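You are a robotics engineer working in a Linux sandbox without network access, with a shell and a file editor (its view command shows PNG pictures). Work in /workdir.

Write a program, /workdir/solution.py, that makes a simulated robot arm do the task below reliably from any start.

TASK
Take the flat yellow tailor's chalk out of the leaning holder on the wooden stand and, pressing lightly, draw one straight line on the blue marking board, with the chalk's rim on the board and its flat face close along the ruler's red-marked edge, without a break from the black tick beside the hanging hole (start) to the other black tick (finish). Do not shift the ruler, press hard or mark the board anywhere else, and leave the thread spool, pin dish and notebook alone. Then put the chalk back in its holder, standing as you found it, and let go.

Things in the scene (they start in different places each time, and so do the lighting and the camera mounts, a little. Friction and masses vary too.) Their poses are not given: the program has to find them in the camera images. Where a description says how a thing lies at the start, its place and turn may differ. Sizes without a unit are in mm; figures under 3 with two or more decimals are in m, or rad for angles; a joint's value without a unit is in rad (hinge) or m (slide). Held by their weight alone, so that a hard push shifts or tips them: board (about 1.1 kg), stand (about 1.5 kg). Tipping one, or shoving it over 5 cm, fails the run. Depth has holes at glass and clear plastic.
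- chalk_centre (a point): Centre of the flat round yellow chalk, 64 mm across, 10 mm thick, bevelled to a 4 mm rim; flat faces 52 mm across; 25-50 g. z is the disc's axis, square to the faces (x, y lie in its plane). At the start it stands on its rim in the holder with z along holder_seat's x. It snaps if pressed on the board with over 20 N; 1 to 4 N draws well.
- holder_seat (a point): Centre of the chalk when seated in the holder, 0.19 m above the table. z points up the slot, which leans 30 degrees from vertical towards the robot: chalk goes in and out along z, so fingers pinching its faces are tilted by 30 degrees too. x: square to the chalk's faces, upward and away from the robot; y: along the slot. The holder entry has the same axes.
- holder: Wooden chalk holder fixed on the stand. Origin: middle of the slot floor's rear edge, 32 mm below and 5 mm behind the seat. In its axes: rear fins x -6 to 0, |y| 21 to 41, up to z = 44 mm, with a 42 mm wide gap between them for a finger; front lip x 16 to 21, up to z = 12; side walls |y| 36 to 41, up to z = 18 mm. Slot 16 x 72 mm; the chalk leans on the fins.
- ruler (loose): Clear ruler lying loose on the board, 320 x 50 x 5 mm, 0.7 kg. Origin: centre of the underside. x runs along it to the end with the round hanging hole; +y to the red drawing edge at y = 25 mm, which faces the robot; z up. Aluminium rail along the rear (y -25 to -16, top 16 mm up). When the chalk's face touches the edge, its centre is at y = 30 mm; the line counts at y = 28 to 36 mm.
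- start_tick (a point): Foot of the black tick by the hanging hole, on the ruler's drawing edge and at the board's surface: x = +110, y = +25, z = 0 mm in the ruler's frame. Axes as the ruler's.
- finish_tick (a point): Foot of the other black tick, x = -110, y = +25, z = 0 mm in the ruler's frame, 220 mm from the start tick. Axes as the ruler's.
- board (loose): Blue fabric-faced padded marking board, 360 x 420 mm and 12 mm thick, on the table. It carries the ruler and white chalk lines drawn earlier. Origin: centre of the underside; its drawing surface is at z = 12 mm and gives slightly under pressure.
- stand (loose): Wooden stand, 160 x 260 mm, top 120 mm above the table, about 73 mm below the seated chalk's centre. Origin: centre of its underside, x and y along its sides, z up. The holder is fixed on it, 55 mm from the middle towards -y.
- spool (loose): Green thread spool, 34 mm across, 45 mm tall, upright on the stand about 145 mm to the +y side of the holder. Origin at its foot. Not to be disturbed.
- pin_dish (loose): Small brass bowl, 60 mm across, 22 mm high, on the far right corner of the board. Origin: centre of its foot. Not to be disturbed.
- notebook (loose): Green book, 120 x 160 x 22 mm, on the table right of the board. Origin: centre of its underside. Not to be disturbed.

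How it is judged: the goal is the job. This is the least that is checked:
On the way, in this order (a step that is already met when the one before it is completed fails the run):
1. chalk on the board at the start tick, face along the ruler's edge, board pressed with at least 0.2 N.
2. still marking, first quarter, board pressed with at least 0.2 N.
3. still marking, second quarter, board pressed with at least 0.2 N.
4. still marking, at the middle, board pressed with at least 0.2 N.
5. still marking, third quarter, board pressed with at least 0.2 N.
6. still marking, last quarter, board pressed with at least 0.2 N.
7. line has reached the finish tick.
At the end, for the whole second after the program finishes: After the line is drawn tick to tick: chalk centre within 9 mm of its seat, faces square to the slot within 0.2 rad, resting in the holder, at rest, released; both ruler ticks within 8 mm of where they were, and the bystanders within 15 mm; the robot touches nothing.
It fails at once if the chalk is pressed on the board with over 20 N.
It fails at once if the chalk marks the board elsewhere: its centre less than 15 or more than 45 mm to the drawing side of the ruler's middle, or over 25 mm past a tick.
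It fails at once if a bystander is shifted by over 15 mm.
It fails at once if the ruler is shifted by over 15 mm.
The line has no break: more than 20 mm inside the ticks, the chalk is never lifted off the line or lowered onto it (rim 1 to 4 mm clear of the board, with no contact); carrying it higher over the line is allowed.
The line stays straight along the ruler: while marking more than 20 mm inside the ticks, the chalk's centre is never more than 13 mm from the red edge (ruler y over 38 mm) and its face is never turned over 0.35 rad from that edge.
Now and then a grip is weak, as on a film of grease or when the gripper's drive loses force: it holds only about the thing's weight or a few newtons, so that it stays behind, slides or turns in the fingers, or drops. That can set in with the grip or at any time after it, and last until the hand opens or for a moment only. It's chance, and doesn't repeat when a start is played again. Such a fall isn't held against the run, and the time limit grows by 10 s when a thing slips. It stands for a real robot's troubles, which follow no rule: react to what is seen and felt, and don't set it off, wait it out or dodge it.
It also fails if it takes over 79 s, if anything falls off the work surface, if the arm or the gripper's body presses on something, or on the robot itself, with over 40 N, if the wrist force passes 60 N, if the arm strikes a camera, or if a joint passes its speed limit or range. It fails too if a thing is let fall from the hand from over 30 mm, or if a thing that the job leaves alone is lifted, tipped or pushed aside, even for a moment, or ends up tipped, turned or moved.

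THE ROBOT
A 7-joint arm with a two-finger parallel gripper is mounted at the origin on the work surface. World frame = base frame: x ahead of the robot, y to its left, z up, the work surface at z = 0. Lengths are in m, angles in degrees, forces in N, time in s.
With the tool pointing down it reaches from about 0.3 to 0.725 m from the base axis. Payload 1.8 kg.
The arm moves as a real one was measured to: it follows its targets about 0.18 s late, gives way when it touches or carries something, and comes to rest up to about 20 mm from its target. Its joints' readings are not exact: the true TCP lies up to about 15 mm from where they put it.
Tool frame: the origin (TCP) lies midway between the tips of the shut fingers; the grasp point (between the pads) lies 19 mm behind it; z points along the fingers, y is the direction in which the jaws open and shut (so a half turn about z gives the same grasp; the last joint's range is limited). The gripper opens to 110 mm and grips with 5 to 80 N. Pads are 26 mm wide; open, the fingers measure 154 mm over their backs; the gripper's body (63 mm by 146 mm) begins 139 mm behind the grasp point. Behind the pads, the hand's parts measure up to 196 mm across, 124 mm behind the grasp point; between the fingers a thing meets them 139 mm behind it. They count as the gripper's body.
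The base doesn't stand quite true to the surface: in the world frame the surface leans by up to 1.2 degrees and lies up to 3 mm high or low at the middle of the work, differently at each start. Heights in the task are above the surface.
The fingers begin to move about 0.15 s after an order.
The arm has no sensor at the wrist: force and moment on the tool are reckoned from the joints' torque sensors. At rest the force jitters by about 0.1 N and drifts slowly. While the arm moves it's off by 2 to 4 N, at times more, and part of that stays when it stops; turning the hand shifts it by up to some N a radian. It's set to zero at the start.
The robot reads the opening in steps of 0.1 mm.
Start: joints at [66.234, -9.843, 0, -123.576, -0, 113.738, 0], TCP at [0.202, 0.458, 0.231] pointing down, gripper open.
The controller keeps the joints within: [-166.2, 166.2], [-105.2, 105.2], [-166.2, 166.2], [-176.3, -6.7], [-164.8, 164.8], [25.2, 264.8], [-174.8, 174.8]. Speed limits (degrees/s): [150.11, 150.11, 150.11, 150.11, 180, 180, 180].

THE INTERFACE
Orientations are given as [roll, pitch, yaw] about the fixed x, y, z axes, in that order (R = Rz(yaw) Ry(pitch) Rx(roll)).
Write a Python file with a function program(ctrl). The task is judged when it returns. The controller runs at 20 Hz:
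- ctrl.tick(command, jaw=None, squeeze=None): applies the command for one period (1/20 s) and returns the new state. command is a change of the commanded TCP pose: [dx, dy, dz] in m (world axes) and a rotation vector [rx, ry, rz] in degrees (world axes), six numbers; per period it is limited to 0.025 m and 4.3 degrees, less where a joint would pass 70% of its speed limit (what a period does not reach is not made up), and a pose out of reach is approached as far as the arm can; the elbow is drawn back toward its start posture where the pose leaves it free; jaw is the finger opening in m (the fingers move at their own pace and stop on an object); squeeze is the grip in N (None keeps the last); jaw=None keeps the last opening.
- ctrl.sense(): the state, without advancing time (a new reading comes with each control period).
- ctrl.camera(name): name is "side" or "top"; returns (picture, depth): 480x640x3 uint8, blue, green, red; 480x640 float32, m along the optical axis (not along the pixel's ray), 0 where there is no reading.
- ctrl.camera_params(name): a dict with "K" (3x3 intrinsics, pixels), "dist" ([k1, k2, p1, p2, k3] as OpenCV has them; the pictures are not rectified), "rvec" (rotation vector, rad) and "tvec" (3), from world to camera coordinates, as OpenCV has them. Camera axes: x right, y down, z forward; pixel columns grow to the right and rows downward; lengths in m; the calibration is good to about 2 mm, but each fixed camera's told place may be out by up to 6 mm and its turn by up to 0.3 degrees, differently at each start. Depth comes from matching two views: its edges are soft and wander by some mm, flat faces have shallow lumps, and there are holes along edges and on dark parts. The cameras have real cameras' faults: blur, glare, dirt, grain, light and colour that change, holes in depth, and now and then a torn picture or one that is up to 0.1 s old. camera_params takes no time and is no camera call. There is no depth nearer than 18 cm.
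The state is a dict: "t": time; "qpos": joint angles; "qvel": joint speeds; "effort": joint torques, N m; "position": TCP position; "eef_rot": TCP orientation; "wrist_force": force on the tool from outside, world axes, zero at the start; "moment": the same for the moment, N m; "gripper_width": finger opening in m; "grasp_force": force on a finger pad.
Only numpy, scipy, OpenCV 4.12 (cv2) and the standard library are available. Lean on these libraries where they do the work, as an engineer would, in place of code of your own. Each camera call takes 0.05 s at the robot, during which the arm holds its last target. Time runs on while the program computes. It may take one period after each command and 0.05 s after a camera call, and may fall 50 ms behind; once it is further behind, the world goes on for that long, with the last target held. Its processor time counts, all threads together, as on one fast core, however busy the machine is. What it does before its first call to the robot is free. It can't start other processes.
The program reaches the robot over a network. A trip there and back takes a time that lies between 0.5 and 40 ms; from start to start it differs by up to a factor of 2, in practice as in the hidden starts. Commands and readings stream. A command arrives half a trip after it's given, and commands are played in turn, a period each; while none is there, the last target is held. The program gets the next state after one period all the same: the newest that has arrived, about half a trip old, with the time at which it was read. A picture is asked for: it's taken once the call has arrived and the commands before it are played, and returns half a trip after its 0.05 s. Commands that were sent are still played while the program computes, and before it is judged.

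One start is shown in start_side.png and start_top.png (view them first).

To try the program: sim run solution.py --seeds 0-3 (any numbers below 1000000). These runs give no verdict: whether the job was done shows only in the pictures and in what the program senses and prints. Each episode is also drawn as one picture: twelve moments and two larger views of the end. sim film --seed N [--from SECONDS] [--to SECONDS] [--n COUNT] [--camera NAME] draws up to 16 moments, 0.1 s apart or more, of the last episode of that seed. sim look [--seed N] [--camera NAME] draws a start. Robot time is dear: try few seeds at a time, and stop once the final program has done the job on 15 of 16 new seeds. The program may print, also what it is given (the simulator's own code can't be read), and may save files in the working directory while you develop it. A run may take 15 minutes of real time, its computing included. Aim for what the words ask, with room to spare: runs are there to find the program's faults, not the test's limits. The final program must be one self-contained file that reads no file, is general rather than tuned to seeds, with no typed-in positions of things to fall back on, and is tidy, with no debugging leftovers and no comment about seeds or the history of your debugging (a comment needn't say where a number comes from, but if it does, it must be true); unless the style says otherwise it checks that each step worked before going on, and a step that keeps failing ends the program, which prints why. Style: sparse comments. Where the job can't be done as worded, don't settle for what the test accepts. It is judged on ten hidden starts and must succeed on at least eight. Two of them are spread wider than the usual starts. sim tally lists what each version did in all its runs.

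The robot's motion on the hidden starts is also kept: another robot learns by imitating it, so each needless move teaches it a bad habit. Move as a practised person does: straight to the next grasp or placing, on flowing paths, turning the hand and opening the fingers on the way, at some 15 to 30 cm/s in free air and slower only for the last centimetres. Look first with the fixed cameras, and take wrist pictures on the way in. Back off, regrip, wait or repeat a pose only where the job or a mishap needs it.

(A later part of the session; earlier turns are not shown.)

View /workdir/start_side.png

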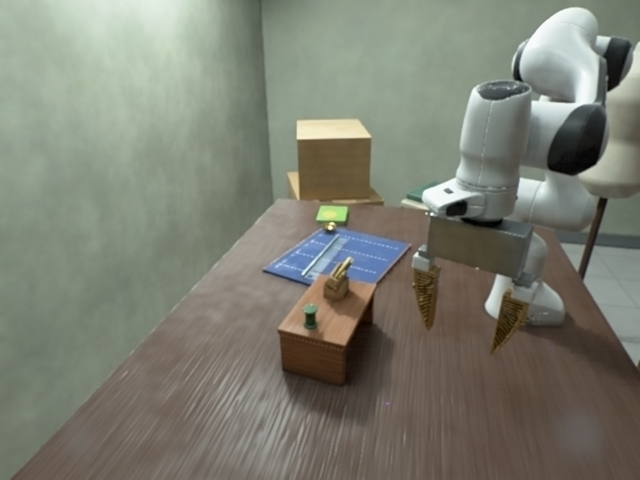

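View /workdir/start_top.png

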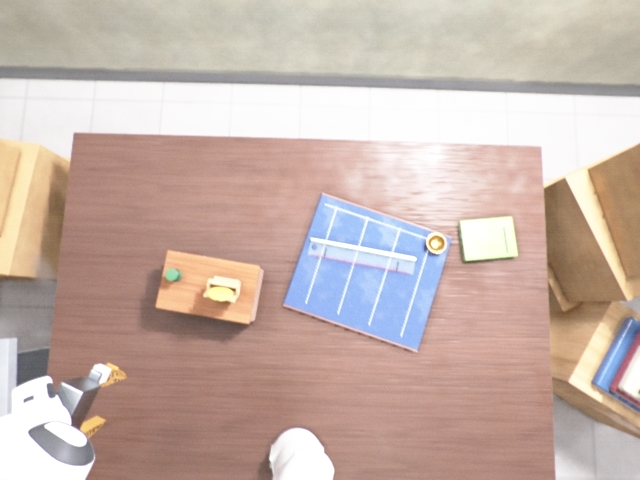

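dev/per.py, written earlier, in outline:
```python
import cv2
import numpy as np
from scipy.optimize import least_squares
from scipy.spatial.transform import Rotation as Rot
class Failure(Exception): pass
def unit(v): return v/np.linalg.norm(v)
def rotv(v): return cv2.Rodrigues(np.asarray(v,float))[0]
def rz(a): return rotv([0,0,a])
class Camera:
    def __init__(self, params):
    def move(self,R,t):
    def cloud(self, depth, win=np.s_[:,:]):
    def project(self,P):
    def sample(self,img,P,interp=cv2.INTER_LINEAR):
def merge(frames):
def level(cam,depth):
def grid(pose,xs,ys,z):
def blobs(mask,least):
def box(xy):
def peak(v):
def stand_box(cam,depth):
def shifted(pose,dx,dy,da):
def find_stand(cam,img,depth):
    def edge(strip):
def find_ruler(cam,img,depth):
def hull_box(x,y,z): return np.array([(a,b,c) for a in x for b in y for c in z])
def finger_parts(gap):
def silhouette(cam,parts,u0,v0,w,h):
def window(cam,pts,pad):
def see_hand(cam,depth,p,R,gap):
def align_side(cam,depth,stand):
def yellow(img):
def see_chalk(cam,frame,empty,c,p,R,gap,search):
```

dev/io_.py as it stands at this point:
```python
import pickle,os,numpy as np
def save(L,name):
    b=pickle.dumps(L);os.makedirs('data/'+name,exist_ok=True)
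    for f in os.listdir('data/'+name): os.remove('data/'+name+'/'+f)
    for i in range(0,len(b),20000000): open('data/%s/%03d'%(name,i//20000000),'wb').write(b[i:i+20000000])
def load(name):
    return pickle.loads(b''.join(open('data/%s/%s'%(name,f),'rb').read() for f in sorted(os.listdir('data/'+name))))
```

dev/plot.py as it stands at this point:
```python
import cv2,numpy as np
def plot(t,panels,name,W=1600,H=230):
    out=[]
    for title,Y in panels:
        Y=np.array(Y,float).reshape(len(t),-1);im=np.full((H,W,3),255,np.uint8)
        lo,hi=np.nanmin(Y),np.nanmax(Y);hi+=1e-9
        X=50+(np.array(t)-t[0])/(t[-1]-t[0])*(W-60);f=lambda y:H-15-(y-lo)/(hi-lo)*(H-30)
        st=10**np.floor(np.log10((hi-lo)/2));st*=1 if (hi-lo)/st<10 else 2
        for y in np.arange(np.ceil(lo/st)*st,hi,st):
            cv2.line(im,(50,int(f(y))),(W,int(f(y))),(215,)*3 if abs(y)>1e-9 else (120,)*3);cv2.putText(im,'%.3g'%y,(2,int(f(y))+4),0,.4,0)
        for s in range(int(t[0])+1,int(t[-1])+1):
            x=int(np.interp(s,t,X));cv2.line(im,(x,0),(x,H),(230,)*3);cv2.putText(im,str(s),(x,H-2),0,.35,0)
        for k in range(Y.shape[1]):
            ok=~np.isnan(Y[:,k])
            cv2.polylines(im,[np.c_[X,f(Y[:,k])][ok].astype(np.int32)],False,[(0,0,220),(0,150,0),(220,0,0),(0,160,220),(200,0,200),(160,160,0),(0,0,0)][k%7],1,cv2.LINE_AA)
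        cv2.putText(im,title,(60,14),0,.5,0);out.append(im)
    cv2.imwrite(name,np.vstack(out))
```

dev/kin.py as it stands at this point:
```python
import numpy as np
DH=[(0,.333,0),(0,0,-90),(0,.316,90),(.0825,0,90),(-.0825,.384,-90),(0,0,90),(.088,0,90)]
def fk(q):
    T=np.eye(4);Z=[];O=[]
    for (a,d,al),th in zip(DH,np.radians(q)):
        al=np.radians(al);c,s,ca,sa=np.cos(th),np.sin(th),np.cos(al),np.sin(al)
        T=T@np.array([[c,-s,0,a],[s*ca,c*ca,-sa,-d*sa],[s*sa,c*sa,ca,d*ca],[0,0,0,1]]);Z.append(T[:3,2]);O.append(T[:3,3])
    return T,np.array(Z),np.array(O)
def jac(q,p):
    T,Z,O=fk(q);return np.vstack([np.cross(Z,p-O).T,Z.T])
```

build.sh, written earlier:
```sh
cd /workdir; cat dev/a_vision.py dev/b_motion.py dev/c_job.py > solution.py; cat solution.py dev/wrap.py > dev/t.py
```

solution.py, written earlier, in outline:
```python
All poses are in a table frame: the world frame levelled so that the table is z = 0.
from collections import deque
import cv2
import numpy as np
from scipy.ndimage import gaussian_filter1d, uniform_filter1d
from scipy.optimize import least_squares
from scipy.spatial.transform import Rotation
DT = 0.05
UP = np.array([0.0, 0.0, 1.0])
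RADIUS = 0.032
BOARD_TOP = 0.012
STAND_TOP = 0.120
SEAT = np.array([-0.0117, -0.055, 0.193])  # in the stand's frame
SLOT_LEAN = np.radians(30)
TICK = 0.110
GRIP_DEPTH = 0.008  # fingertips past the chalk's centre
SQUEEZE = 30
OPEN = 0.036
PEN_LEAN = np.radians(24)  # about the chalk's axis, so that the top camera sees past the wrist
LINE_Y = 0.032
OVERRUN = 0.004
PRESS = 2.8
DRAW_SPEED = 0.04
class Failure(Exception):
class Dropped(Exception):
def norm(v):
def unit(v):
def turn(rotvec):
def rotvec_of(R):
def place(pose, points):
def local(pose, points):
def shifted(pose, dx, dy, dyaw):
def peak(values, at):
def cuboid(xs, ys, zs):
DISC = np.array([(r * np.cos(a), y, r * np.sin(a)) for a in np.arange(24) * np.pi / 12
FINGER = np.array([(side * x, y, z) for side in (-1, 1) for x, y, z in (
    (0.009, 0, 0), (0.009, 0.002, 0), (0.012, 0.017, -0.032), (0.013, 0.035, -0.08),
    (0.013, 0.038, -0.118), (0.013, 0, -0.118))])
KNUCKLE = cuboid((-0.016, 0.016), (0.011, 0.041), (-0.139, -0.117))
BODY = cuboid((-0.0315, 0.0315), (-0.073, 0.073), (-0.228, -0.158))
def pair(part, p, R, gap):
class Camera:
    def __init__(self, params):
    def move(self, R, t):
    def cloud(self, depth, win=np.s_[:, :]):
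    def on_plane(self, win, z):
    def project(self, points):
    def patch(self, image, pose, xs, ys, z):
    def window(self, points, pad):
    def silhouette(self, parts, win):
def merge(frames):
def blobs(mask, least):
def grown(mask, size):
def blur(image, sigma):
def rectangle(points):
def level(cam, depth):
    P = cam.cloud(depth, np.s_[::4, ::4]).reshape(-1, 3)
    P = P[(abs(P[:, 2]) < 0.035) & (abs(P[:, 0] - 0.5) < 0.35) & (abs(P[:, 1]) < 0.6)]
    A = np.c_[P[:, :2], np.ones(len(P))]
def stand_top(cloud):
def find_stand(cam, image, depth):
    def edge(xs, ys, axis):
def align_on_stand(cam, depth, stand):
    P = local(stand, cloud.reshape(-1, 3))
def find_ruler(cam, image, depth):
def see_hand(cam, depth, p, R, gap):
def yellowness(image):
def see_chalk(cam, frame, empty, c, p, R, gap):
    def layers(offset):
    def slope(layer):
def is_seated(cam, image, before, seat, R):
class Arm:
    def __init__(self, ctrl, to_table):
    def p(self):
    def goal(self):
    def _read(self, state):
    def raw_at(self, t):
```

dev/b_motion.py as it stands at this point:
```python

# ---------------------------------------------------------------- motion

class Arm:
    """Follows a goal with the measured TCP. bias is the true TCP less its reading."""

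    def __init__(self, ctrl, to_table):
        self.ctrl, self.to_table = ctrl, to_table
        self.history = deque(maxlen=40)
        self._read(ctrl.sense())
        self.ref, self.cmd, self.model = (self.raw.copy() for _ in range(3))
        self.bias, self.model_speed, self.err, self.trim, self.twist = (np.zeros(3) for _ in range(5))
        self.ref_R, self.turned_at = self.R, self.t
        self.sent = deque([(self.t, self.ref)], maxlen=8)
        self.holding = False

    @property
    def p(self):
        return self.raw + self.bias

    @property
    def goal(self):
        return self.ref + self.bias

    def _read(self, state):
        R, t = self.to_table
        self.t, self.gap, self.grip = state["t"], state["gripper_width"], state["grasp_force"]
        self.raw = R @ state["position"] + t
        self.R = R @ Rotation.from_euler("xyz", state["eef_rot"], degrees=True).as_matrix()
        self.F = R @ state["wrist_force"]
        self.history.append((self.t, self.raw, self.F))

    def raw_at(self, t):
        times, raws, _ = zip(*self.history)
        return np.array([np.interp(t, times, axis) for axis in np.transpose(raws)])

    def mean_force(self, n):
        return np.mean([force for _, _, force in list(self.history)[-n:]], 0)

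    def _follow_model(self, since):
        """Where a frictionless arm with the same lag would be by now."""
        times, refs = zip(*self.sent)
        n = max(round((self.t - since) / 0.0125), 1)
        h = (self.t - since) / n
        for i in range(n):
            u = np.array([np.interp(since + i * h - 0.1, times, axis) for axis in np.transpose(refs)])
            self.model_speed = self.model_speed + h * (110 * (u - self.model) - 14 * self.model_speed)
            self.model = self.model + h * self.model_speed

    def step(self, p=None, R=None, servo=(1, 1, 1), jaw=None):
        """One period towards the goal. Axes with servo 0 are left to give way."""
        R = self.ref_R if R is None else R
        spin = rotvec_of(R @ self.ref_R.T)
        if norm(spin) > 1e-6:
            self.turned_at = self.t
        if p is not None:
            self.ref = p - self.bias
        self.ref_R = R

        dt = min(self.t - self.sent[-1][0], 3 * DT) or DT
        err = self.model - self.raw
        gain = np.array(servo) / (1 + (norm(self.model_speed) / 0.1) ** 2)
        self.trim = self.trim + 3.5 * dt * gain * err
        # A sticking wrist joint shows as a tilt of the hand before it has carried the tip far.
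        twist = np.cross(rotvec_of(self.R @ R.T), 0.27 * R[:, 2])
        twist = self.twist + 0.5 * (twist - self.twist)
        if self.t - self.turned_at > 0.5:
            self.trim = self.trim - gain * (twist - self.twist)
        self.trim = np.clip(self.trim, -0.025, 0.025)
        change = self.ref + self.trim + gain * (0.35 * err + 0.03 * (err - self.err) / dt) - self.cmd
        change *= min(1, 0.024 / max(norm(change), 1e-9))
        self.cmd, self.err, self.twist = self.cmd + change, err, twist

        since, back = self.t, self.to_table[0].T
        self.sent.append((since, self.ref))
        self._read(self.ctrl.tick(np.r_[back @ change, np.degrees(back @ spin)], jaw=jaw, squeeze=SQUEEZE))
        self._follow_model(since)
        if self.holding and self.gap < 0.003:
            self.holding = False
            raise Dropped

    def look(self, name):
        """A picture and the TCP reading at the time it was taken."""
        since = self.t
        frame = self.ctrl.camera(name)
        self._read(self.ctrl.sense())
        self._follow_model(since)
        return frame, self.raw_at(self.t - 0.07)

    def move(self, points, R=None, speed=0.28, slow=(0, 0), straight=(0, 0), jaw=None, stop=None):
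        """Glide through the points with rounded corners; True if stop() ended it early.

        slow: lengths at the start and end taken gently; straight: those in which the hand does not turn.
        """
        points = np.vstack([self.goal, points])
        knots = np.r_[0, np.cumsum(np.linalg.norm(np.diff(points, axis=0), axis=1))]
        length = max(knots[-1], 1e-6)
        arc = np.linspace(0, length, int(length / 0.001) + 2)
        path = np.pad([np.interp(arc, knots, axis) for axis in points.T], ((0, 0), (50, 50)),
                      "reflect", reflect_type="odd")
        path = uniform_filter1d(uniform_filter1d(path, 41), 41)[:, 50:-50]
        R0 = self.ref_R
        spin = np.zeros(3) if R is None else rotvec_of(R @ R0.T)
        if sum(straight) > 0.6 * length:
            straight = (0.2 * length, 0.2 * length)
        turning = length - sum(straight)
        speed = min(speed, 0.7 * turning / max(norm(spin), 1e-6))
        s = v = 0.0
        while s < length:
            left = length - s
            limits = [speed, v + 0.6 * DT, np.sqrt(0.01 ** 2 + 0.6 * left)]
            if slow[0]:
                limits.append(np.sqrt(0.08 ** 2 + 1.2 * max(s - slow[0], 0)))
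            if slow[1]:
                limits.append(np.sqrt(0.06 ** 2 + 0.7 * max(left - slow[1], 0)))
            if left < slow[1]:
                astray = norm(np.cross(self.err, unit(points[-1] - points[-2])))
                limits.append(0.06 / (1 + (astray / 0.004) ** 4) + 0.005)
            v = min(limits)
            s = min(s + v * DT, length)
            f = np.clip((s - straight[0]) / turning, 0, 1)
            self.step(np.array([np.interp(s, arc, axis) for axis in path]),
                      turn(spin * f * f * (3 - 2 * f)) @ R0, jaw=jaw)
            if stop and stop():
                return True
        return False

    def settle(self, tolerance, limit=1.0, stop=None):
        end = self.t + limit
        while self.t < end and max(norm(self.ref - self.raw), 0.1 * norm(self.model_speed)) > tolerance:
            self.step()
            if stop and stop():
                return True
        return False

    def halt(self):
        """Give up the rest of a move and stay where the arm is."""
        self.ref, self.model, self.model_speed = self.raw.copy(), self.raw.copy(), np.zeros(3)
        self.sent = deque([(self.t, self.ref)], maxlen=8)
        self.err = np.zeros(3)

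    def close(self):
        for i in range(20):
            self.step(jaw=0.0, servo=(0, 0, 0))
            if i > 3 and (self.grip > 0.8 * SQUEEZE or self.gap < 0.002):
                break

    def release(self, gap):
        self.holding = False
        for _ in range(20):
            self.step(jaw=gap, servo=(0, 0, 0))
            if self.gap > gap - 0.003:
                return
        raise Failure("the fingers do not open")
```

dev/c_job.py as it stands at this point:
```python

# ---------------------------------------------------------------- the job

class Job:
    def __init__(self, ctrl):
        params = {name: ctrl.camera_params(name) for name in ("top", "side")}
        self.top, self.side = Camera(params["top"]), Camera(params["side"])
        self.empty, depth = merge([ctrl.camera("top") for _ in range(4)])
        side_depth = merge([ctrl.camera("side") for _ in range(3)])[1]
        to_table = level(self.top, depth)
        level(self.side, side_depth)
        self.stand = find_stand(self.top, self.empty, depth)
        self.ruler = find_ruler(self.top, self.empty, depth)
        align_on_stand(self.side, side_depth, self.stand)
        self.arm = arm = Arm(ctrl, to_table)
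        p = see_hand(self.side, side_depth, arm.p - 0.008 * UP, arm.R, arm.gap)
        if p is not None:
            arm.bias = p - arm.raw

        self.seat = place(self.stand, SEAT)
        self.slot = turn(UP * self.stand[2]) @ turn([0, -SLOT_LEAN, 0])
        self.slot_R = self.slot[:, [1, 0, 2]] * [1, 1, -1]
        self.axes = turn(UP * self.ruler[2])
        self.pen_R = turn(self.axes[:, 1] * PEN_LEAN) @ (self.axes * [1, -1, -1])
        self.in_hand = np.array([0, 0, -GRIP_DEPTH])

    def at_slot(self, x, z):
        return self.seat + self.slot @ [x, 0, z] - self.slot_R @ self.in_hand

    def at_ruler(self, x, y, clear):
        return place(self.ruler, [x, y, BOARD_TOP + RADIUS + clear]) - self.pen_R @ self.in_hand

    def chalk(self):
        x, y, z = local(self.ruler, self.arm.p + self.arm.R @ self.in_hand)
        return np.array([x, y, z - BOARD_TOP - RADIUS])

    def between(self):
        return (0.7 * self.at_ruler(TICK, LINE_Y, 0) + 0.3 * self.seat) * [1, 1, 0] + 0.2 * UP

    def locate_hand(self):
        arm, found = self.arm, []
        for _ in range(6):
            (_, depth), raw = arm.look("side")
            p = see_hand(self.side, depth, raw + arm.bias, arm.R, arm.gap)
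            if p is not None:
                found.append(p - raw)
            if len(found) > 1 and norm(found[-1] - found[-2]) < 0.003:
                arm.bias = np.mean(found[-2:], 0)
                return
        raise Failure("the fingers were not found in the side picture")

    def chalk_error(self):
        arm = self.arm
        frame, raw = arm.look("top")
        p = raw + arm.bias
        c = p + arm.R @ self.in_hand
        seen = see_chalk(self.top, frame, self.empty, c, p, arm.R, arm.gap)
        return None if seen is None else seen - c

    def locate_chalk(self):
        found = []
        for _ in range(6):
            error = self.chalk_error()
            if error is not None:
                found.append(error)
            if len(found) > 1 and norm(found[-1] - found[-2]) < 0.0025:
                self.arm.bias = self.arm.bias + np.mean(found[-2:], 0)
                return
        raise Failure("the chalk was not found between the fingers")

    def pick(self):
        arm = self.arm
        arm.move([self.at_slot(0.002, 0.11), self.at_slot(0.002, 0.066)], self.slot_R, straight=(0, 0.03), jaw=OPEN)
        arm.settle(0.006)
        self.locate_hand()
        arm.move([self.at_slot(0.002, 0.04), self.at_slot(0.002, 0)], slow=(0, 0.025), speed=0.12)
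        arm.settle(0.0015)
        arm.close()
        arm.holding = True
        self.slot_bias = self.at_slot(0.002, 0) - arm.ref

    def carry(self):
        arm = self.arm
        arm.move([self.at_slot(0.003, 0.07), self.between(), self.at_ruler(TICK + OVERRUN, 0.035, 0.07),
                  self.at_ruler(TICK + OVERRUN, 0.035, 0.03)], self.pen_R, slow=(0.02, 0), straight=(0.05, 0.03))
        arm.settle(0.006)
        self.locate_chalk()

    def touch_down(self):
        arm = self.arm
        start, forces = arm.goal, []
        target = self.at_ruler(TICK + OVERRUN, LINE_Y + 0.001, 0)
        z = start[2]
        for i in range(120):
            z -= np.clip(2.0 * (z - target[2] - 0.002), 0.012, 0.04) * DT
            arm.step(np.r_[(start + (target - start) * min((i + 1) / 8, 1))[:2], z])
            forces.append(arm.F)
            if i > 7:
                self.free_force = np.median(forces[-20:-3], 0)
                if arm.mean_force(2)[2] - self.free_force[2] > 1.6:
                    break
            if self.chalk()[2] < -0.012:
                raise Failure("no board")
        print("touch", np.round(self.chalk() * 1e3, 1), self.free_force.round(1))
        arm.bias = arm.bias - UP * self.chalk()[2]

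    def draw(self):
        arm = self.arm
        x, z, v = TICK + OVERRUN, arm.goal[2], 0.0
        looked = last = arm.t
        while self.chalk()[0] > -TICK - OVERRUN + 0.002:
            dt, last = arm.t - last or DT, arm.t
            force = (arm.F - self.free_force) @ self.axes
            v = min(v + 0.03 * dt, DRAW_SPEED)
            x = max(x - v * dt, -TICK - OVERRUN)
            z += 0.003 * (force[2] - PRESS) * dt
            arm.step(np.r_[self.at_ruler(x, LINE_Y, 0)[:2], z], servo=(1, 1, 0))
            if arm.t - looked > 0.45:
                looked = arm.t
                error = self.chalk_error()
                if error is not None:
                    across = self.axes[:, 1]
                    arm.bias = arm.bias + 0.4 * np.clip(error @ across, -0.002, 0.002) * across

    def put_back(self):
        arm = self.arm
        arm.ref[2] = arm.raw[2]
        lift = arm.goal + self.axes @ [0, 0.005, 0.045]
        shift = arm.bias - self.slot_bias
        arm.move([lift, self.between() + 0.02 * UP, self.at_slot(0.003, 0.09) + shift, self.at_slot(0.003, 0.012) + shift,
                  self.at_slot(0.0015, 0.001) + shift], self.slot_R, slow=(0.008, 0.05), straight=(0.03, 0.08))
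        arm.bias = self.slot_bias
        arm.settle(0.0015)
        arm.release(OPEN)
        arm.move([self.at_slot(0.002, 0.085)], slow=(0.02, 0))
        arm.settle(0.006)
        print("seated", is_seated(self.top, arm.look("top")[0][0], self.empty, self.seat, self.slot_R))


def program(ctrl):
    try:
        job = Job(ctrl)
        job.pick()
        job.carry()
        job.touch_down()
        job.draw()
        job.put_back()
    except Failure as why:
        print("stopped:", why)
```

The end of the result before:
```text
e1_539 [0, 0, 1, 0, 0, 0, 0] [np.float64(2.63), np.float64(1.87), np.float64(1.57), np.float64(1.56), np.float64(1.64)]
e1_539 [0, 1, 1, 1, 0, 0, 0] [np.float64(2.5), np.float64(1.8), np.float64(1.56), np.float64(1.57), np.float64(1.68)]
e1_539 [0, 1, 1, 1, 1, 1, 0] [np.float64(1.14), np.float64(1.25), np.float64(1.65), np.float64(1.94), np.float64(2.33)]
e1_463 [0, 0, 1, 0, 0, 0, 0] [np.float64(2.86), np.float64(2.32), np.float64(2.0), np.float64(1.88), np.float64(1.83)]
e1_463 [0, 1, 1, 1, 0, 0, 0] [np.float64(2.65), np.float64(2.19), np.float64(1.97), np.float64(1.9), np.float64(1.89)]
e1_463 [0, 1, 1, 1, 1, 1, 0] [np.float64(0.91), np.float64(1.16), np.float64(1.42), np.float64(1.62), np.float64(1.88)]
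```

```bash
cd /workdir; cat > dev/id4.py <<'E'
import sys,pickle;sys.path.insert(0,'dev')
from per import *;from io_ import *;from plot import *;from kin import *
np.set_printoptions(precision=2,suppress=True,linewidth=150)
Kq=np.array([40,30,50,25,35,25,10.])
runs=[load('e2_41')]+[load(n)['log'] for n in('e1_539','e1_463','e1_585')]
pickle.dump([[x[:3] for x in g] for g in runs],open('data/free.pk','wb'))
for L in(.107,.15,.21,.3483):
  A=[];b=[]
  for g in runs:
    V=np.array([x[2]['qvel'] for x in g])
    for i in range(4,len(g)-3):
        p,R,s=g[i][:3]
        if g[i+2][2]['t']-g[i-4][2]['t']>.31:continue
        v=V[i-1:i+2].mean(0)
        if abs(v).max()>10 or abs(V[i+2]-V[i-3]).max()>.9: continue
        mov=(abs(v)>.45)
        if mov.sum()<1:continue
        T,_,_=fk(s['qpos']);x=T[:3,3]+T[:3,2]*L;J=jac(s['qpos'],x);v=np.radians(v)
        e=np.r_[p-R[:,2]*(.3483-L)-x,Rot.from_matrix(R@T[:3,:3].T).as_rotvec()]
        n=np.linalg.svd(J)[2][-1]*Kq
        M=np.c_[-J[:3].T@e[:3],-J[3:].T@e[3:],J[:3].T@J[:3]@v,J[3:].T@J[3:]@v,np.diag(np.sign(v)),np.diag(v),J[2],np.eye(7)[:,[1,3,5]]][mov];y=(Kq*(np.linalg.pinv(J)@e))[mov]
        n=n[mov]
        if np.linalg.norm(n)>1: Pn=np.eye(len(n))-np.outer(n,n)/(n@n);M=Pn@M;y=Pn@y
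        A.append(M);b.append(y)
  A=np.vstack(A);b=np.concatenate(b)
  c=np.linalg.lstsq(A,b,rcond=None)[0];print(L,'Kx',c[:2],'Dx',c[2:4],'f',c[4:11],'D',c[11:18],'g',c[18:],(b-A@c).std(),b.std())
  for kx in((400,15),(750,15)):
    y=b-A[:,:2]@kx;c=np.linalg.lstsq(A[:,2:],y,rcond=None)[0];print('   ',kx,c,(y-A[:,2:]@c).std())
E
python3 dev/id4.py
```

```text
0.107 Kx [-49.06   4.62] Dx [-47.86  -4.85] f [0.32 0.68 0.33 0.46 0.79 0.56 0.34] D [23.46  6.34 30.15 11.01  7.26  6.99  1.34] g [-1.14 -0.68  0.61 -0.01] 0.15198177247699562 0.6333193121256502
    (400, 15) [18.93  6.4   1.63  1.59 -0.29  1.23  0.7   0.56  0.67 16.67  0.85 29.07  9.08 12.29  1.51 -0.23  0.33 -1.45  1.49  0.23] 0.4873020599191596
    (750, 15) [74.2  13.41  2.57  2.32 -0.94  1.8   0.52  0.46  0.71 13.37 -5.6  28.92  8.94 13.76 -2.61 -0.59  1.09 -2.21  2.26  0.39] 0.8472052778031306
0.15 Kx [-41.49   5.11] Dx [-43.65  -4.6 ] f [0.33 0.69 0.34 0.46 0.74 0.55 0.35] D [21.86  6.17 28.19 11.2   9.96  7.32  1.3 ] g [-0.89 -0.56  0.53 -0.03] 0.15463715956091573 0.6333739512554817
    (400, 15) [23.59  7.89  1.72  1.5  -0.51  1.24  0.68  0.53  0.68 12.03 -0.13 26.69  9.33 13.34  1.24 -0.23 -0.11 -1.73  1.75  0.3 ] 0.4927419653986028
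    (750, 15) [79.6  16.1   2.74  2.17 -1.34  1.83  0.53  0.42  0.72  6.37 -7.19 26.42  9.14 13.45 -3.47 -0.6   0.15 -2.81  2.8   0.54] 0.8599877081627875
0.21 Kx [-31.39   5.66] Dx [-37.54  -4.24] f [0.34 0.69 0.33 0.47 0.68 0.53 0.37] D [19.43  5.9  25.36 11.38 12.69  7.82  1.25] g [-0.68 -0.47  0.47 -0.04] 0.1581595404819344 0.6334504627098114
    (400, 15) [29.83 10.28  1.83  1.35 -0.82  1.26  0.69  0.53  0.69  5.68 -0.18 23.5   8.99 12.65  0.63 -0.21 -0.46 -1.99  2.02  0.4 ] 0.512547358283136
    (750, 15) [86.55 20.44  2.96  1.91 -1.91  1.88  0.6   0.44  0.74 -3.13 -7.08 23.21  8.3  10.   -5.13 -0.59 -0.58 -3.34  3.34  0.72] 0.9004110401769783
0.3483 Kx [-14.15   6.19] Dx [-25.84  -3.39] f [0.37 0.68 0.28 0.47 0.6  0.49 0.39] D [14.61  5.45 19.98 11.51 15.49  8.79  1.21] g [-0.45 -0.39  0.42 -0.05] 0.16417513684097418 0.6336280227881744
    (400, 15) [39.82 17.47  2.06  0.93 -1.56  1.34  0.91  0.71  0.7  -6.73  4.63 18.65  5.81  5.87 -2.41 -0.16 -0.21 -2.04  2.28  0.61] 0.6051550856497616
    (750, 15) [ 96.35  33.56   3.42   1.16  -3.24   2.05   1.08   0.81   0.76 -21.94   2.    19.31   2.25  -4.76 -11.88  -0.53  -0.24  -3.5    3.88   1.13] 1.0808114719626114
```

```bash
cd /workdir; cat > dev/id5.py <<'E'
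import sys,pickle;sys.path.insert(0,'dev')
from per import *;from kin import *
np.set_printoptions(precision=2,suppress=True,linewidth=170)
runs=pickle.load(open('data/free.pk','rb'))
S=[]
for g in runs:
    V=np.array([x[2]['qvel'] for x in g])
    for i in range(6,len(g)-3,2):
        p,R,s=g[i][:3]
        if g[i+2][2]['t']-g[i-6][2]['t']>.41:continue
        v=V[i-1:i+2].mean(0)
        if abs(v).max()>10 or abs(V[i+2]-V[i-5]).max()>.9: continue
        mov=(abs(v)>.45)
        if mov.sum()<1:continue
        T,_,_=fk(s['qpos']);x=T[:3,3]+T[:3,2]*.3483;J=jac(s['qpos'],x)
        S.append((J,np.r_[p-x,Rot.from_matrix(R@T[:3,:3].T).as_rotvec()],np.radians(v),mov,T[:3,2]))
J,E,V,MOV,Z=[np.array(x) for x in zip(*S)];print(len(J),MOV.sum(0))
N=np.linalg.svd(J)[2][:,-1];DQ=np.einsum('nij,nj->ni',np.linalg.pinv(J),E)
W=np.array([1,1,1,.3,.3,.3])
def res(c):
    kx,kr,L,lag=c[:4];Kq=np.array([40,30,50,25,35,25,10.])*np.exp(c[4:11]);f=c[11:18];D=c[18:25];g=c[25:29]
    Jf=J.copy();Jf[:,:3]+=np.cross(J[:,3:].transpose(0,2,1),-Z[:,None]*L).transpose(0,2,1)
    K=np.einsum('nai,a,naj->nij',Jf,np.r_[[kx]*3,[kr]*3],Jf)+np.diag(Kq)
    tau=f*np.sign(V)+D*V+g[0]*Jf[:,2]+g[1:]@np.eye(7)[[1,3,5]]
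    C=J@np.linalg.inv(K)*W[:,None]
    r=E*W-np.einsum('nij,nj->ni',C,tau)-lag*np.einsum('nij,nj->ni',J,V)*W
    Cs=C*(~MOV)[:,None]
    r=r-np.einsum('nij,nj->ni',Cs@np.linalg.pinv(Cs,1e-6),r)
    return np.r_[r.ravel()*1e3,c[4:11]*20]
c0=np.r_[400,15,.24,.12,np.zeros(7),np.ones(7)*.8,np.ones(7)*4,np.zeros(4)]
r=least_squares(res,c0,x_scale=np.r_[100,5,.05,.02,np.ones(7)*.2,np.ones(7)*.2,np.ones(7)*2,np.ones(4)],loss='soft_l1',f_scale=.5,max_nfev=40);c=r.x
print(c[:4],np.exp(c[4:11]),'f',c[11:18],'D',c[18:25],'g',c[25:],r.fun.std(),np.median(abs(r.fun)))
E
python3 dev/id5.py
```

```text
659 [334 224 237 219 173 243 247]
[373.35  18.39   0.27   0.12] [3.68 1.   1.02 0.95 1.01 0.99 0.94] f [2.4  1.33 0.07 1.12 0.91 0.5  0.69] D [16.86  2.92  6.72  1.86  1.52  5.47 -0.94] g [ 1.36 -0.76  0.86  0.15] 0.9283206387061849 0.017760729852481748
```

```bash
cd /workdir; cat > dev/plant.py <<'E'
import numpy as np
from scipy.spatial.transform import Rotation as Rot
from kin import DH
q0=np.radians([66.234,-9.843,0,-123.576,0,113.738,0])
MS=[4.97,.65,3.23,3.59,1.23,1.67,2.0];CM=np.array([(.004,.002,-.048),(-.003,-.029,.0035),(.0275,.039,-.0665),(-.053,.104,.0275),(-.012,.041,-.038),(.06,-.014,-.01),(0,0,.12)])
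def frames(q):
    T=np.eye(4);o=[]
    for (a,d,al),th in zip(DH,q):
        al=np.radians(al);c,s,ca,sa=np.cos(th),np.sin(th),np.cos(al),np.sin(al)
        T=T@np.array([[c,-s,0,a],[s*ca,c*ca,-sa,-d*sa],[s*sa,c*sa,ca,d*ca],[0,0,0,1]]);o.append(T)
    return np.array(o)
def J_(F,p): return np.vstack([np.cross(F[:,:3,2],p-F[:,:3,3]).T,F[:,:3,2].T])
def tcp(F,L=.3483): return F[-1,:3,3]+F[-1,:3,2]*L
P0=np.array([1.,1.3,.8,1.1,.9,.6,.55, 2,2,2,2,2,2,.3, .3,-.6,.7,.1, .03,.2,.035])
class Plant:
    def __init__(s,P=P0,q=q0,floor=None,seed=0,delay=None):
        s.P=P;s.q=q.copy();s.qc=q.copy();s.v=np.zeros(7);s.t=0;s.hist=[(0,q.copy())];F=frames(q);s.p,s.R=tcp(F),F[-1,:3,:3];s.floor=floor;s.F=np.zeros(3);s.rng=np.random.default_rng(seed);s.n=np.zeros(3);s.true=[];s.delay=P[20] if delay is None else delay
    def sense(s):
        F=frames(s.q);s.n=.6*s.n+.45*s.rng.normal(size=3)
        return dict(t=s.t,qpos=np.degrees(s.q),qvel=np.degrees(s.v)+s.rng.normal(size=7)*.12,position=tcp(F),eef_rot=Rot.from_matrix(F[-1,:3,:3]).as_euler('xyz',degrees=True),wrist_force=s.F+s.n,gripper_width=.0085,grasp_force=30.)
    def tick(s,c,jaw=None,squeeze=None):
        s.p=s.p+c[:3];s.R=Rot.from_rotvec(np.radians(c[3:])).as_matrix()@s.R;old=s.qc.copy()
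        for it in range(2):
            F=frames(s.qc);x=tcp(F);J=J_(F,x);Ji=np.linalg.pinv(J);dq=Ji@np.r_[s.p-x,Rot.from_matrix(s.R@F[-1,:3,:3].T).as_rotvec()]
            if it==0:dq+=(np.eye(7)-Ji@J)@((q0-s.qc)*[0,1,1,1,1,1,0])*s.P[18]
            s.qc=s.qc+dq
        s.hist=s.hist[-6:]+[(s.t+1e-6,old),(s.t+.05,s.qc.copy())];s.run(.05);return s.sense()
    def camera(s,n): s.run(.07);return None,None
    def run(s,T):
        P=s.P;F=frames(s.q);Jf=J_(F,tcp(F,.107));x0=tcp(F);Jt=J_(F,x0)[:3];qa=s.q.copy()
        K=Jf.T@np.diag([400]*3+[15]*3)@Jf+np.diag([40,30,50,25,35,25,10]);D=Jf.T@np.diag([37]*3+[2]*3)@Jf+np.diag(np.array([4,6,5,5,3,2,1])+P[7:14])
        M=np.eye(7)*P[19]*np.array([1,1,1,1,.5,.5,.5])
        for i in range(7):
            Jv=J_(F,F[i,:3,3]+F[i,:3,:3]@CM[i]);Jv[:,i+1:]=0;M=M+MS[i]*Jv[:3].T@Jv[:3]+.012*Jv[3:].T@Jv[3:]
        g=P[14]*Jf[2]+P[15:18]@np.eye(7)[[1,3,5]];h=.005;A=M+h*D+h*h*K;dg=np.diag(A);f=P[:7]*h
        ts=[x[0] for x in s.hist];qs=np.array([x[1] for x in s.hist])
        for _ in range(round(T/h)):
            s.t+=h;u=np.clip(np.interp(s.t-s.delay,ts,range(len(ts))),0,len(ts)-1-1e-9) if len(ts)>1 else 0;i=int(u);qd=qs[i]+(u-i)*(qs[min(i+1,len(ts)-1)]-qs[i])
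            s.F=np.zeros(3)
            if s.floor is not None:
                x=x0+Jt@(s.q-qa);xv=Jt@s.v;n=max(6000*(s.floor-x[2])-40*xv[2],0) if x[2]<s.floor else 0
                s.F=np.r_[-.5*n*xv[:2]/np.sqrt(xv[:2]@xv[:2]+.002**2),n]
            b=M@s.v+h*(K@(qd-s.q)-g+Jt.T@s.F);v=s.v.copy()
            for it in range(6):
                for j in range(7):
                    r=b[j]-A[j]@v+dg[j]*v[j];v[j]=(r-f[j] if r>f[j] else r+f[j] if r<-f[j] else 0)/dg[j]
            s.v=v;s.q=s.q+h*v
        s.true.append((s.t,tcp(frames(s.q)),s.F))
E
cat > dev/fitp.py <<'E'
import sys,pickle;sys.path.insert(0,'dev')
from plant import *;from plot import *
from scipy.optimize import least_squares
from multiprocessing import Pool
np.set_printoptions(precision=3,suppress=True,linewidth=170)
runs=pickle.load(open('data/free.pk','rb'))[:3]
def one(P):
    out=[]
    for g in runs:
        s=Plant(P);s.t=g[0][2]['t']-.05;s.hist=[(s.t,q0.copy())]
        for p,R,m in g:
            gap=m['t']-s.t-.05
            if gap>.004:s.run(gap)
            o=s.tick(np.r_[p-s.p,np.degrees(Rot.from_matrix(R@s.R.T).as_rotvec())])
            w=1/(1+abs(m['qvel']).max()/10)
            out.append(w*np.r_[(o['position']-m['position'])*1e3,5*np.degrees((Rot.from_euler('xyz',o['eef_rot'],degrees=True)*Rot.from_euler('xyz',m['eef_rot'],degrees=True).inv()).as_rotvec())])
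    return np.array(out)
sc=np.r_[[.1]*7,[1]*6,.3,.5,.2,.2,.1,.004,.1,.01]
P=P0.copy()
with Pool(4) as pool:
  for it in range(5):
    rs=pool.map(one,[P]+[P+np.eye(len(P))[i]*sc[i]*.5 for i in range(len(P))]);r=rs[0].ravel();w=1/np.sqrt(1+r**2)**.5
    print(rs[0].std(0),P,flush=True)
    J=np.array([(x.ravel()-r)*2 for x in rs[1:]]).T*w[:,None]
    P=P-sc*np.clip(np.linalg.solve(J.T@J+5*np.eye(len(P)),J.T@(r*w)),-4,4);P[19]=max(P[19],.02);P[20]=max(P[20],0)
np.save('dev/P.npy',P);r=one(P);print(r.std(0),P)
plot(np.arange(len(r))*.05,[('p',r[:,:3]),('r',r[:,3:]/5)],'pics/a.png')
E
OMP_NUM_THREADS=1 OPENBLAS_NUM_THREADS=1 timeout 3000 python3 dev/fitp.py
```

```text
[0.733 0.788 0.936 0.411 0.444 0.351] [ 1.     1.3    0.8    1.1    0.9    0.6    0.55   2.     2.     2.     2.     2.     2.     0.3    0.3   -0.6    0.7    0.1    0.03   0.2    0.035]
[0.228 0.594 0.262 0.317 0.196 0.194] [ 1.074  1.167  0.78   0.958  0.915  0.563  0.525  1.609  0.302 -0.365  1.211 -0.581  0.357  0.218  1.489 -0.82   0.759  0.081  0.029  0.194  0.07 ]
[0.209 0.606 0.238 0.334 0.194 0.193] [ 1.09   1.182  0.798  0.956  0.932  0.563  0.522  0.598 -0.36  -2.252  0.61  -1.442  0.056  0.111  1.629 -0.769  0.713  0.074  0.029  0.178  0.081]
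[0.217 0.608 0.239 0.348 0.197 0.193] [ 1.107  1.167  0.816  0.957  0.936  0.563  0.522 -0.136 -0.44  -3.631  0.4   -1.714 -0.025  0.052  1.691 -0.734  0.686  0.069  0.029  0.162  0.085]
[0.22  0.608 0.239 0.359 0.201 0.195] [ 1.122  1.17   0.831  0.956  0.937  0.563  0.522 -0.652 -0.542 -4.622  0.279 -1.83  -0.073  0.02   1.731 -0.713  0.668  0.065  0.029  0.152  0.087]
[0.223 0.607 0.241 0.367 0.202 0.195] [ 1.133  1.166  0.842  0.956  0.938  0.563  0.522 -0.993 -0.568 -5.301  0.219 -1.89  -0.1   -0.001  1.753 -0.7    0.659  0.063  0.029  0.146  0.088]
```

```bash
cd /workdir; python3 - <<'E'
import numpy as np,re
np.save('dev/P.npy',np.array([1.08,1.18,.79,.956,.93,.563,.522,1,0,-1,.9,-1,.2,.15,1.6,-.78,.73,.075,.029,.18,.075]))
s=open('dev/b_motion.py').read()
s=s.replace('''class Arm:
''','''# The arm's links (a, d, alpha), joint friction in N m, and stiffness at the flange and in the joints.
LINKS = ((0, 0.333, 0), (0, 0, -90), (0, 0.316, 90), (0.0825, 0, 90), (-0.0825, 0.384, -90), (0, 0, 90), (0.088, 0, 90))
FRICTION = np.array([1.08, 1.18, 0.79, 0.96, 0.93, 0.56, 0.52])
FLANGE_STIFFNESS = np.diag([400, 400, 400, 15, 15, 15])
JOINT_STIFFNESS = np.diag([40, 30, 50, 25, 35, 25, 10])
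G=dict(comp=.9,v0=.008,lam=3.,ki=3.,kp=.3,kd=.03,a=.5,nul=1.,kf=.003,acc=.03,delay=.1,damp=14,vf=.5)

def jacobians(q):
    """Jacobians of the flange and of the TCP in world axes."""
    R, p, axes, origins = np.eye(3), np.zeros(3), [], []
    for (a, d, alpha), angle in zip(LINKS, q):
        R = R @ turn([np.radians(alpha), 0, 0])
        p = p + R @ [a, 0, d]
        R = R @ turn(UP * angle)
        axes.append(R[:, 2])
        origins.append(p)
    return [np.c_[np.cross(axes, p + length * R[:, 2] - origins), axes].T for length in (0.107, 0.3483)]


class Arm:
''')
a=s.index('    def step(');b=s.index('    def look(')
s=s[:a]+'''    def _friction_lead(self, velocity):
        """Pose offset whose spring torque just overcomes the friction of the joints that have to move."""
        to_world = np.kron(np.eye(2), self.to_table[0].T)
        flange, J = jacobians(self.q)
        inverse = np.linalg.pinv(J)
        self.elbow_speed = self.elbow_speed + 0.3 * (self.qvel - inverse @ J @ self.qvel - self.elbow_speed)
        wanted = inverse @ to_world @ velocity + G['nul']*self.elbow_speed
        torque = G['comp'] * FRICTION * np.tanh(wanted / G['v0'])
        return to_world.T @ J @ np.linalg.solve(flange.T @ FLANGE_STIFFNESS @ flange + JOINT_STIFFNESS, torque)

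    def step(self, p=None, R=None, servo=(1, 1, 1), jaw=None):
        """One period towards the goal. Axes with servo 0 are left to give way."""
        R = self.ref_R if R is None else R
        ref = self.ref if p is None else p - self.bias
        dt = np.clip(self.t - self.sent[-1][0], DT, 3 * DT)
        self.speed = self.speed + G['vf'] * (np.r_[ref - self.ref, rotvec_of(R @ self.ref_R.T)] / dt - self.speed)
        self.ref, self.ref_R = ref, R

        err = self.model - self.raw
        gain = np.array(servo) / (1 + (norm(self.model_speed) / 0.1) ** 2)
        self.trim = np.clip(self.trim + G['ki'] * dt * gain * err, -0.025, 0.025)
        lead = self._friction_lead(self.speed + np.r_[G['lam'] * gain * err, 0, 0, 0])
        self.lead = self.lead + G['a'] * (lead - self.lead)
        change = ref + self.trim + self.lead[:3] + gain * (G['kp'] * err + G['kd'] * (err - self.err) / dt) - self.cmd
        change *= min(1, 0.024 / max(norm(change), 1e-9))
        spin = rotvec_of(turn(self.lead[3:]) @ R @ self.cmd_R.T)
        spin *= min(1, 0.07 / max(norm(spin), 1e-9))
        self.cmd, self.cmd_R, self.err = self.cmd + change, turn(spin) @ self.cmd_R, err

        since, back = self.t, self.to_table[0].T
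        self.sent.append((since, ref))
        self._read(self.ctrl.tick(np.r_[back @ change, np.degrees(back @ spin)], jaw=jaw, squeeze=SQUEEZE))
        self._follow_model(since)
        if self.holding and self.gap < 0.003:
            self.holding = False
            raise Dropped

'''+s[b:]
s=s.replace('''self.trim, self.twist = (np.zeros(3) for _ in range(5))
        self.ref_R, self.turned_at = self.R, self.t''','''self.trim = (np.zeros(3) for _ in range(4))
        self.speed, self.lead, self.elbow_speed = np.zeros(6), np.zeros(6), np.zeros(7)
        self.ref_R = self.cmd_R = self.R''')
s=s.replace('''        self.raw = R @ state["position"] + t
''','''        self.q, self.qvel = np.radians(state["qpos"]), np.radians(state["qvel"])
        self.raw = R @ state["position"] + t
''').replace("i * h - 0.1,","i * h - G['delay'],").replace("- 14 * self","- G['damp'] * self")
open('dev/b_motion.py','w').write(s)
s=open('dev/c_job.py').read()
s=s.replace("v + 0.03 * dt","v + G['acc'] * dt").replace("z += 0.003 *","z += G['kf'] *")
open('dev/c_job.py','w').write(s)
E
sh dev/build.sh
cat > dev/tune.py <<'E'
import sys;sys.path[:0]=['dev','.']
import solution as S
from plant import *;from plot import *
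from multiprocessing import Pool
np.set_printoptions(precision=2,suppress=True,linewidth=170)
P=np.load('dev/P.npy');S.print=lambda *a:None
G0=dict(S.G)
def run(a):
    seed,g=a;S.G.update(G0);S.G.update(g);r=np.random.default_rng(seed)
    pl=Plant(P,floor=.012+.032-.008*np.cos(S.PEN_LEAN)+r.uniform(-.003,.001),seed=seed,delay=r.uniform(.05,.09))
    j=S.Job.__new__(S.Job);j.arm=arm=S.Arm(pl,(np.eye(3),np.zeros(3)))
    j.stand=np.array([r.uniform(.4,.62),r.uniform(.22,.4),r.uniform(-.3,.3)]);j.ruler=np.array([r.uniform(.45,.64),r.uniform(-.26,-.12),np.pi/2+r.uniform(-.42,.3)])
    j.seat=S.place(j.stand,S.SEAT);j.slot=S.turn(S.UP*j.stand[2])@S.turn([0,-S.SLOT_LEAN,0]);j.slot_R=j.slot[:,[1,0,2]]*[1,1,-1]
    j.axes=S.turn(S.UP*j.ruler[2]);j.pen_R=S.turn(j.axes[:,1]*S.PEN_LEAN)@(j.axes*[1,-1,-1]);j.in_hand=np.array([0,0,-S.GRIP_DEPTH])
    j.locate_hand=j.locate_chalk=lambda:(arm.look(0),arm.look(0)) and None
    j.chalk_error=lambda:arm.look(0) and None
    class Done(Exception):pass
    def rel(g): raise Done
    arm.release=rel
    j.pick();ge=(arm.raw-arm.ref)@j.slot;j.carry();j.touch_down();t0=pl.t;j.draw();t1=pl.t
    try:j.put_back()
    except Done:pass
    T=np.array([x[0] for x in pl.true]);X=np.array([x[1] for x in pl.true]);F=np.array([x[2] for x in pl.true])
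    y=(S.local(j.ruler,X)[:,1]-S.LINE_Y)*1e3;m=(T>t0+.2)&(T<t1)
    H=(X-j.seat)@j.slot;k=(T>t1)&(H[:,2]<.03)&(abs(H[:,1])<.03)
    lift=(T>t1)&(T<t1+1)&(X[:,2]<pl.floor+.006)
    if 'plot' in g: plot(T,[('y',y.clip(-8,8)),('F',F),('slot',(H*1e3).clip(-12,12))],'pics/a.png')
    return [y[m].min(),y[m].max(),y[m].std(),F[m,2].min(),F[m,2].max(),np.linalg.norm(ge)*1e3,abs(H[k,0]-.003).max()*1e3,y[lift].min(),pl.t]
if __name__=='__main__':
  with Pool(4) as pool:
    print('ymin ymax ystd Fmin Fmax grasp slotx lifty T')
    for g in eval(sys.argv[1]):
        o=np.array(pool.map(run,[(s,g) for s in range(12)]));w=o.max(0);w[[0,3,7]]=o.min(0)[[0,3,7]];print(g,'\n  mean',o.mean(0),'worst',w,flush=True)
E
export OMP_NUM_THREADS=1 OPENBLAS_NUM_THREADS=1; time python3 dev/tune.py "[{'comp':0},{},{'comp':.7},{'comp':1},{'v0':.016},{'v0':.004},{'lam':1},{'lam':6},{'nul':0},{'ki':2},{'a':1},{'a':.3}]"
```

```text
ymin ymax ystd Fmin Fmax grasp slotx lifty T
{'comp': 0} 
  mean [-4.37  1.52  1.46  1.64  4.83  1.27  2.66 -1.55 20.3 ] worst [-6.28  3.36  2.25  0.5   6.36  2.69  4.48 -3.44 21.24]
{} 
  mean [-1.96  0.81  0.63  1.16  3.88  1.27  3.89  0.29 19.69] worst [-2.98  1.44  0.86  0.41  4.48  2.57  5.69 -0.5  20.24]
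{'comp': 0.7} 
  mean [-2.47  1.02  0.78  1.15  3.8   1.32  3.79  0.24 19.8 ] worst [-4.13  1.8   1.22  0.    4.78  2.36  6.17 -0.75 20.39]
{'comp': 1} 
  mean [-1.64  0.74  0.54  1.02  3.87  1.49  4.    0.28 19.55] worst [-2.53  1.31  0.72  0.    4.6   2.46  6.14 -0.38 20.14]
{'v0': 0.016} 
  mean [-2.47  1.24  0.81  0.98  4.03  1.05  3.95  0.55 19.8 ] worst [-4.31  1.92  1.29  0.    4.93  2.68  5.21 -0.44 20.39]
{'v0': 0.004} 
  mean [-1.92  0.79  0.61  1.37  3.71  1.53  3.7   0.11 19.62] worst [-2.46  1.45  0.79  0.64  4.39  2.62  5.75 -0.57 20.19]
{'lam': 1} 
  mean [-1.61  1.03  0.57  1.32  3.81  1.16  4.15  0.4  19.93] worst [-2.11  1.7   0.73  0.71  4.57  2.58  5.91 -0.55 20.59]
{'lam': 6} 
  mean [-2.21  0.81  0.67  1.25  3.72  1.31  3.87  0.2  19.56] worst [-2.92  1.33  0.92  0.65  4.29  2.33  5.03 -0.49 20.04]
{'nul': 0} 
  mean [-2.27  1.05  0.77  0.66  4.14  2.92  3.47  0.3  19.5 ] worst [-4.22  2.07  1.37  0.    5.28  5.48  4.57 -0.4  20.34]
{'ki': 2} 
  mean [-1.93  0.88  0.65  1.3   3.8   1.44  3.76  0.2  19.55] worst [-2.41  1.51  0.85  0.29  4.48  2.47  5.8  -0.63 20.39]
{'a': 1} 
  mean [-1.83  0.73  0.56  1.31  3.66  1.5   4.04  0.43 19.52] worst [-2.61  1.29  0.83  0.    4.25  2.3   5.34 -0.39 20.44]
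{'a': 0.3} 
  mean [-2.2   0.88  0.7   1.13  4.05  1.19  3.72  0.1  19.72] worst [-3.56  1.36  1.01  0.    5.28  2.13  5.47 -0.74 21.04]

real	0m40.932s
user	2m30.293s
sys	0m0.177s
```

```bash
cd /workdir; export OMP_NUM_THREADS=1 OPENBLAS_NUM_THREADS=1; sed -i "s/G=dict(comp=.9,v0=.008,lam=3.,ki=3.,kp=.3,kd=.03,a=.5/G=dict(comp=.95,v0=.005,lam=1.5,ki=2.5,kp=.3,kd=.03,a=.8/" dev/b_motion.py; sh dev/build.sh; python3 dev/tune.py "[{},{'kf':.0015},{'kf':.005},{'acc':.06},{'acc':.015},{'vf':1},{'delay':.07},{'delay':.13},{'damp':11},{'damp':17},{'kd':.06},{'kp':.6},{'kp':.1}]"; python3 -c "
import sys;sys.path[:0]=['dev','.']
import tune
print(tune.run((3,{'plot':1})))"
```

View /workdir/pics/a.png

```text
ymin ymax ystd Fmin Fmax grasp slotx lifty T
{} 
  mean [-1.65  0.74  0.57  1.21  3.71  1.69  3.93  0.08 19.58] worst [-2.02  1.26  0.67  0.21  5.    2.52  5.93 -0.45 20.39]
{'kf': 0.0015} 
  mean [-1.51  0.62  0.5   1.44  3.46  1.69  3.91  0.06 19.55] worst [-1.9   0.99  0.63  0.68  3.91  2.52  5.88 -0.44 20.34]
{'kf': 0.005} 
  mean [-1.82  0.82  0.62  1.17  3.95  1.69  3.94  0.19 19.57] worst [-2.26  1.32  0.74  0.32  5.06  2.52  5.92 -0.47 20.39]
{'acc': 0.06} 
  mean [-1.94  0.77  0.59  1.23  3.71  1.69  3.92  0.01 19.21] worst [-2.38  1.39  0.67  0.35  4.17  2.52  5.79 -0.48 19.99]
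{'acc': 0.015} 
  mean [-1.42  0.74  0.51  1.34  3.61  1.69  3.9   0.22 20.18] worst [-1.76  1.15  0.65  0.    3.89  2.52  5.86 -0.4  20.98]
{'vf': 1} 
  mean [-1.56  0.91  0.56  1.15  3.84  0.95  4.78  0.77 19.58] worst [-2.2   1.34  0.69  0.    4.48  2.27  6.48 -0.15 20.34]
{'delay': 0.07} 
  mean [-1.82  0.66  0.6   1.47  3.78  2.02  3.84  0.22 19.59] worst [-2.16  1.14  0.68  0.19  5.47  4.38  5.53 -0.61 20.39]
{'delay': 0.13} 
  mean [-1.56  0.79  0.54  1.41  3.53  1.1   3.86  0.32 19.76] worst [-2.02  1.71  0.67  0.57  4.02  1.62  6.99 -0.6  20.54]
{'damp': 11} 
  mean [-1.87  0.75  0.62  1.39  3.77  1.7   3.94  0.17 19.89] worst [-2.73  1.39  0.81  0.54  4.69  4.31  5.53 -0.61 20.99]
{'damp': 17} 
  mean [-1.58  0.77  0.54  1.27  3.56  1.03  4.05  0.35 19.81] worst [-2.02  1.71  0.68  0.34  4.01  1.42  7.08 -0.59 20.49]
{'kd': 0.06} 
  mean [-1.55  0.68  0.55  1.44  3.79  1.16  3.76  0.31 19.71] worst [-1.88  1.14  0.62  0.37  5.21  2.71  5.97 -0.51 20.64]
{'kp': 0.6} 
  mean [-1.59  0.7   0.52  1.42  3.79  1.86  3.89  0.36 19.5 ] worst [-2.12  1.2   0.67  0.4   5.19  3.3   7.07 -0.41 20.19]
{'kp': 0.1} 
  mean [-1.7   0.76  0.59  1.44  3.67  1.39  3.82  0.19 19.82] worst [-1.96  1.26  0.73  0.51  4.17  2.72  5.6  -0.52 20.44]
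[np.float64(-1.5503689632111843), np.float64(1.2387673893646949), np.float64(0.5917284236146113), np.float64(1.1349710466378347), np.float64(3.9459841056608513), np.float64(1.5576664849897996), np.float64(3.1873548041764588), np.float64(1.0337699189033531), 19.610000000000383]
```

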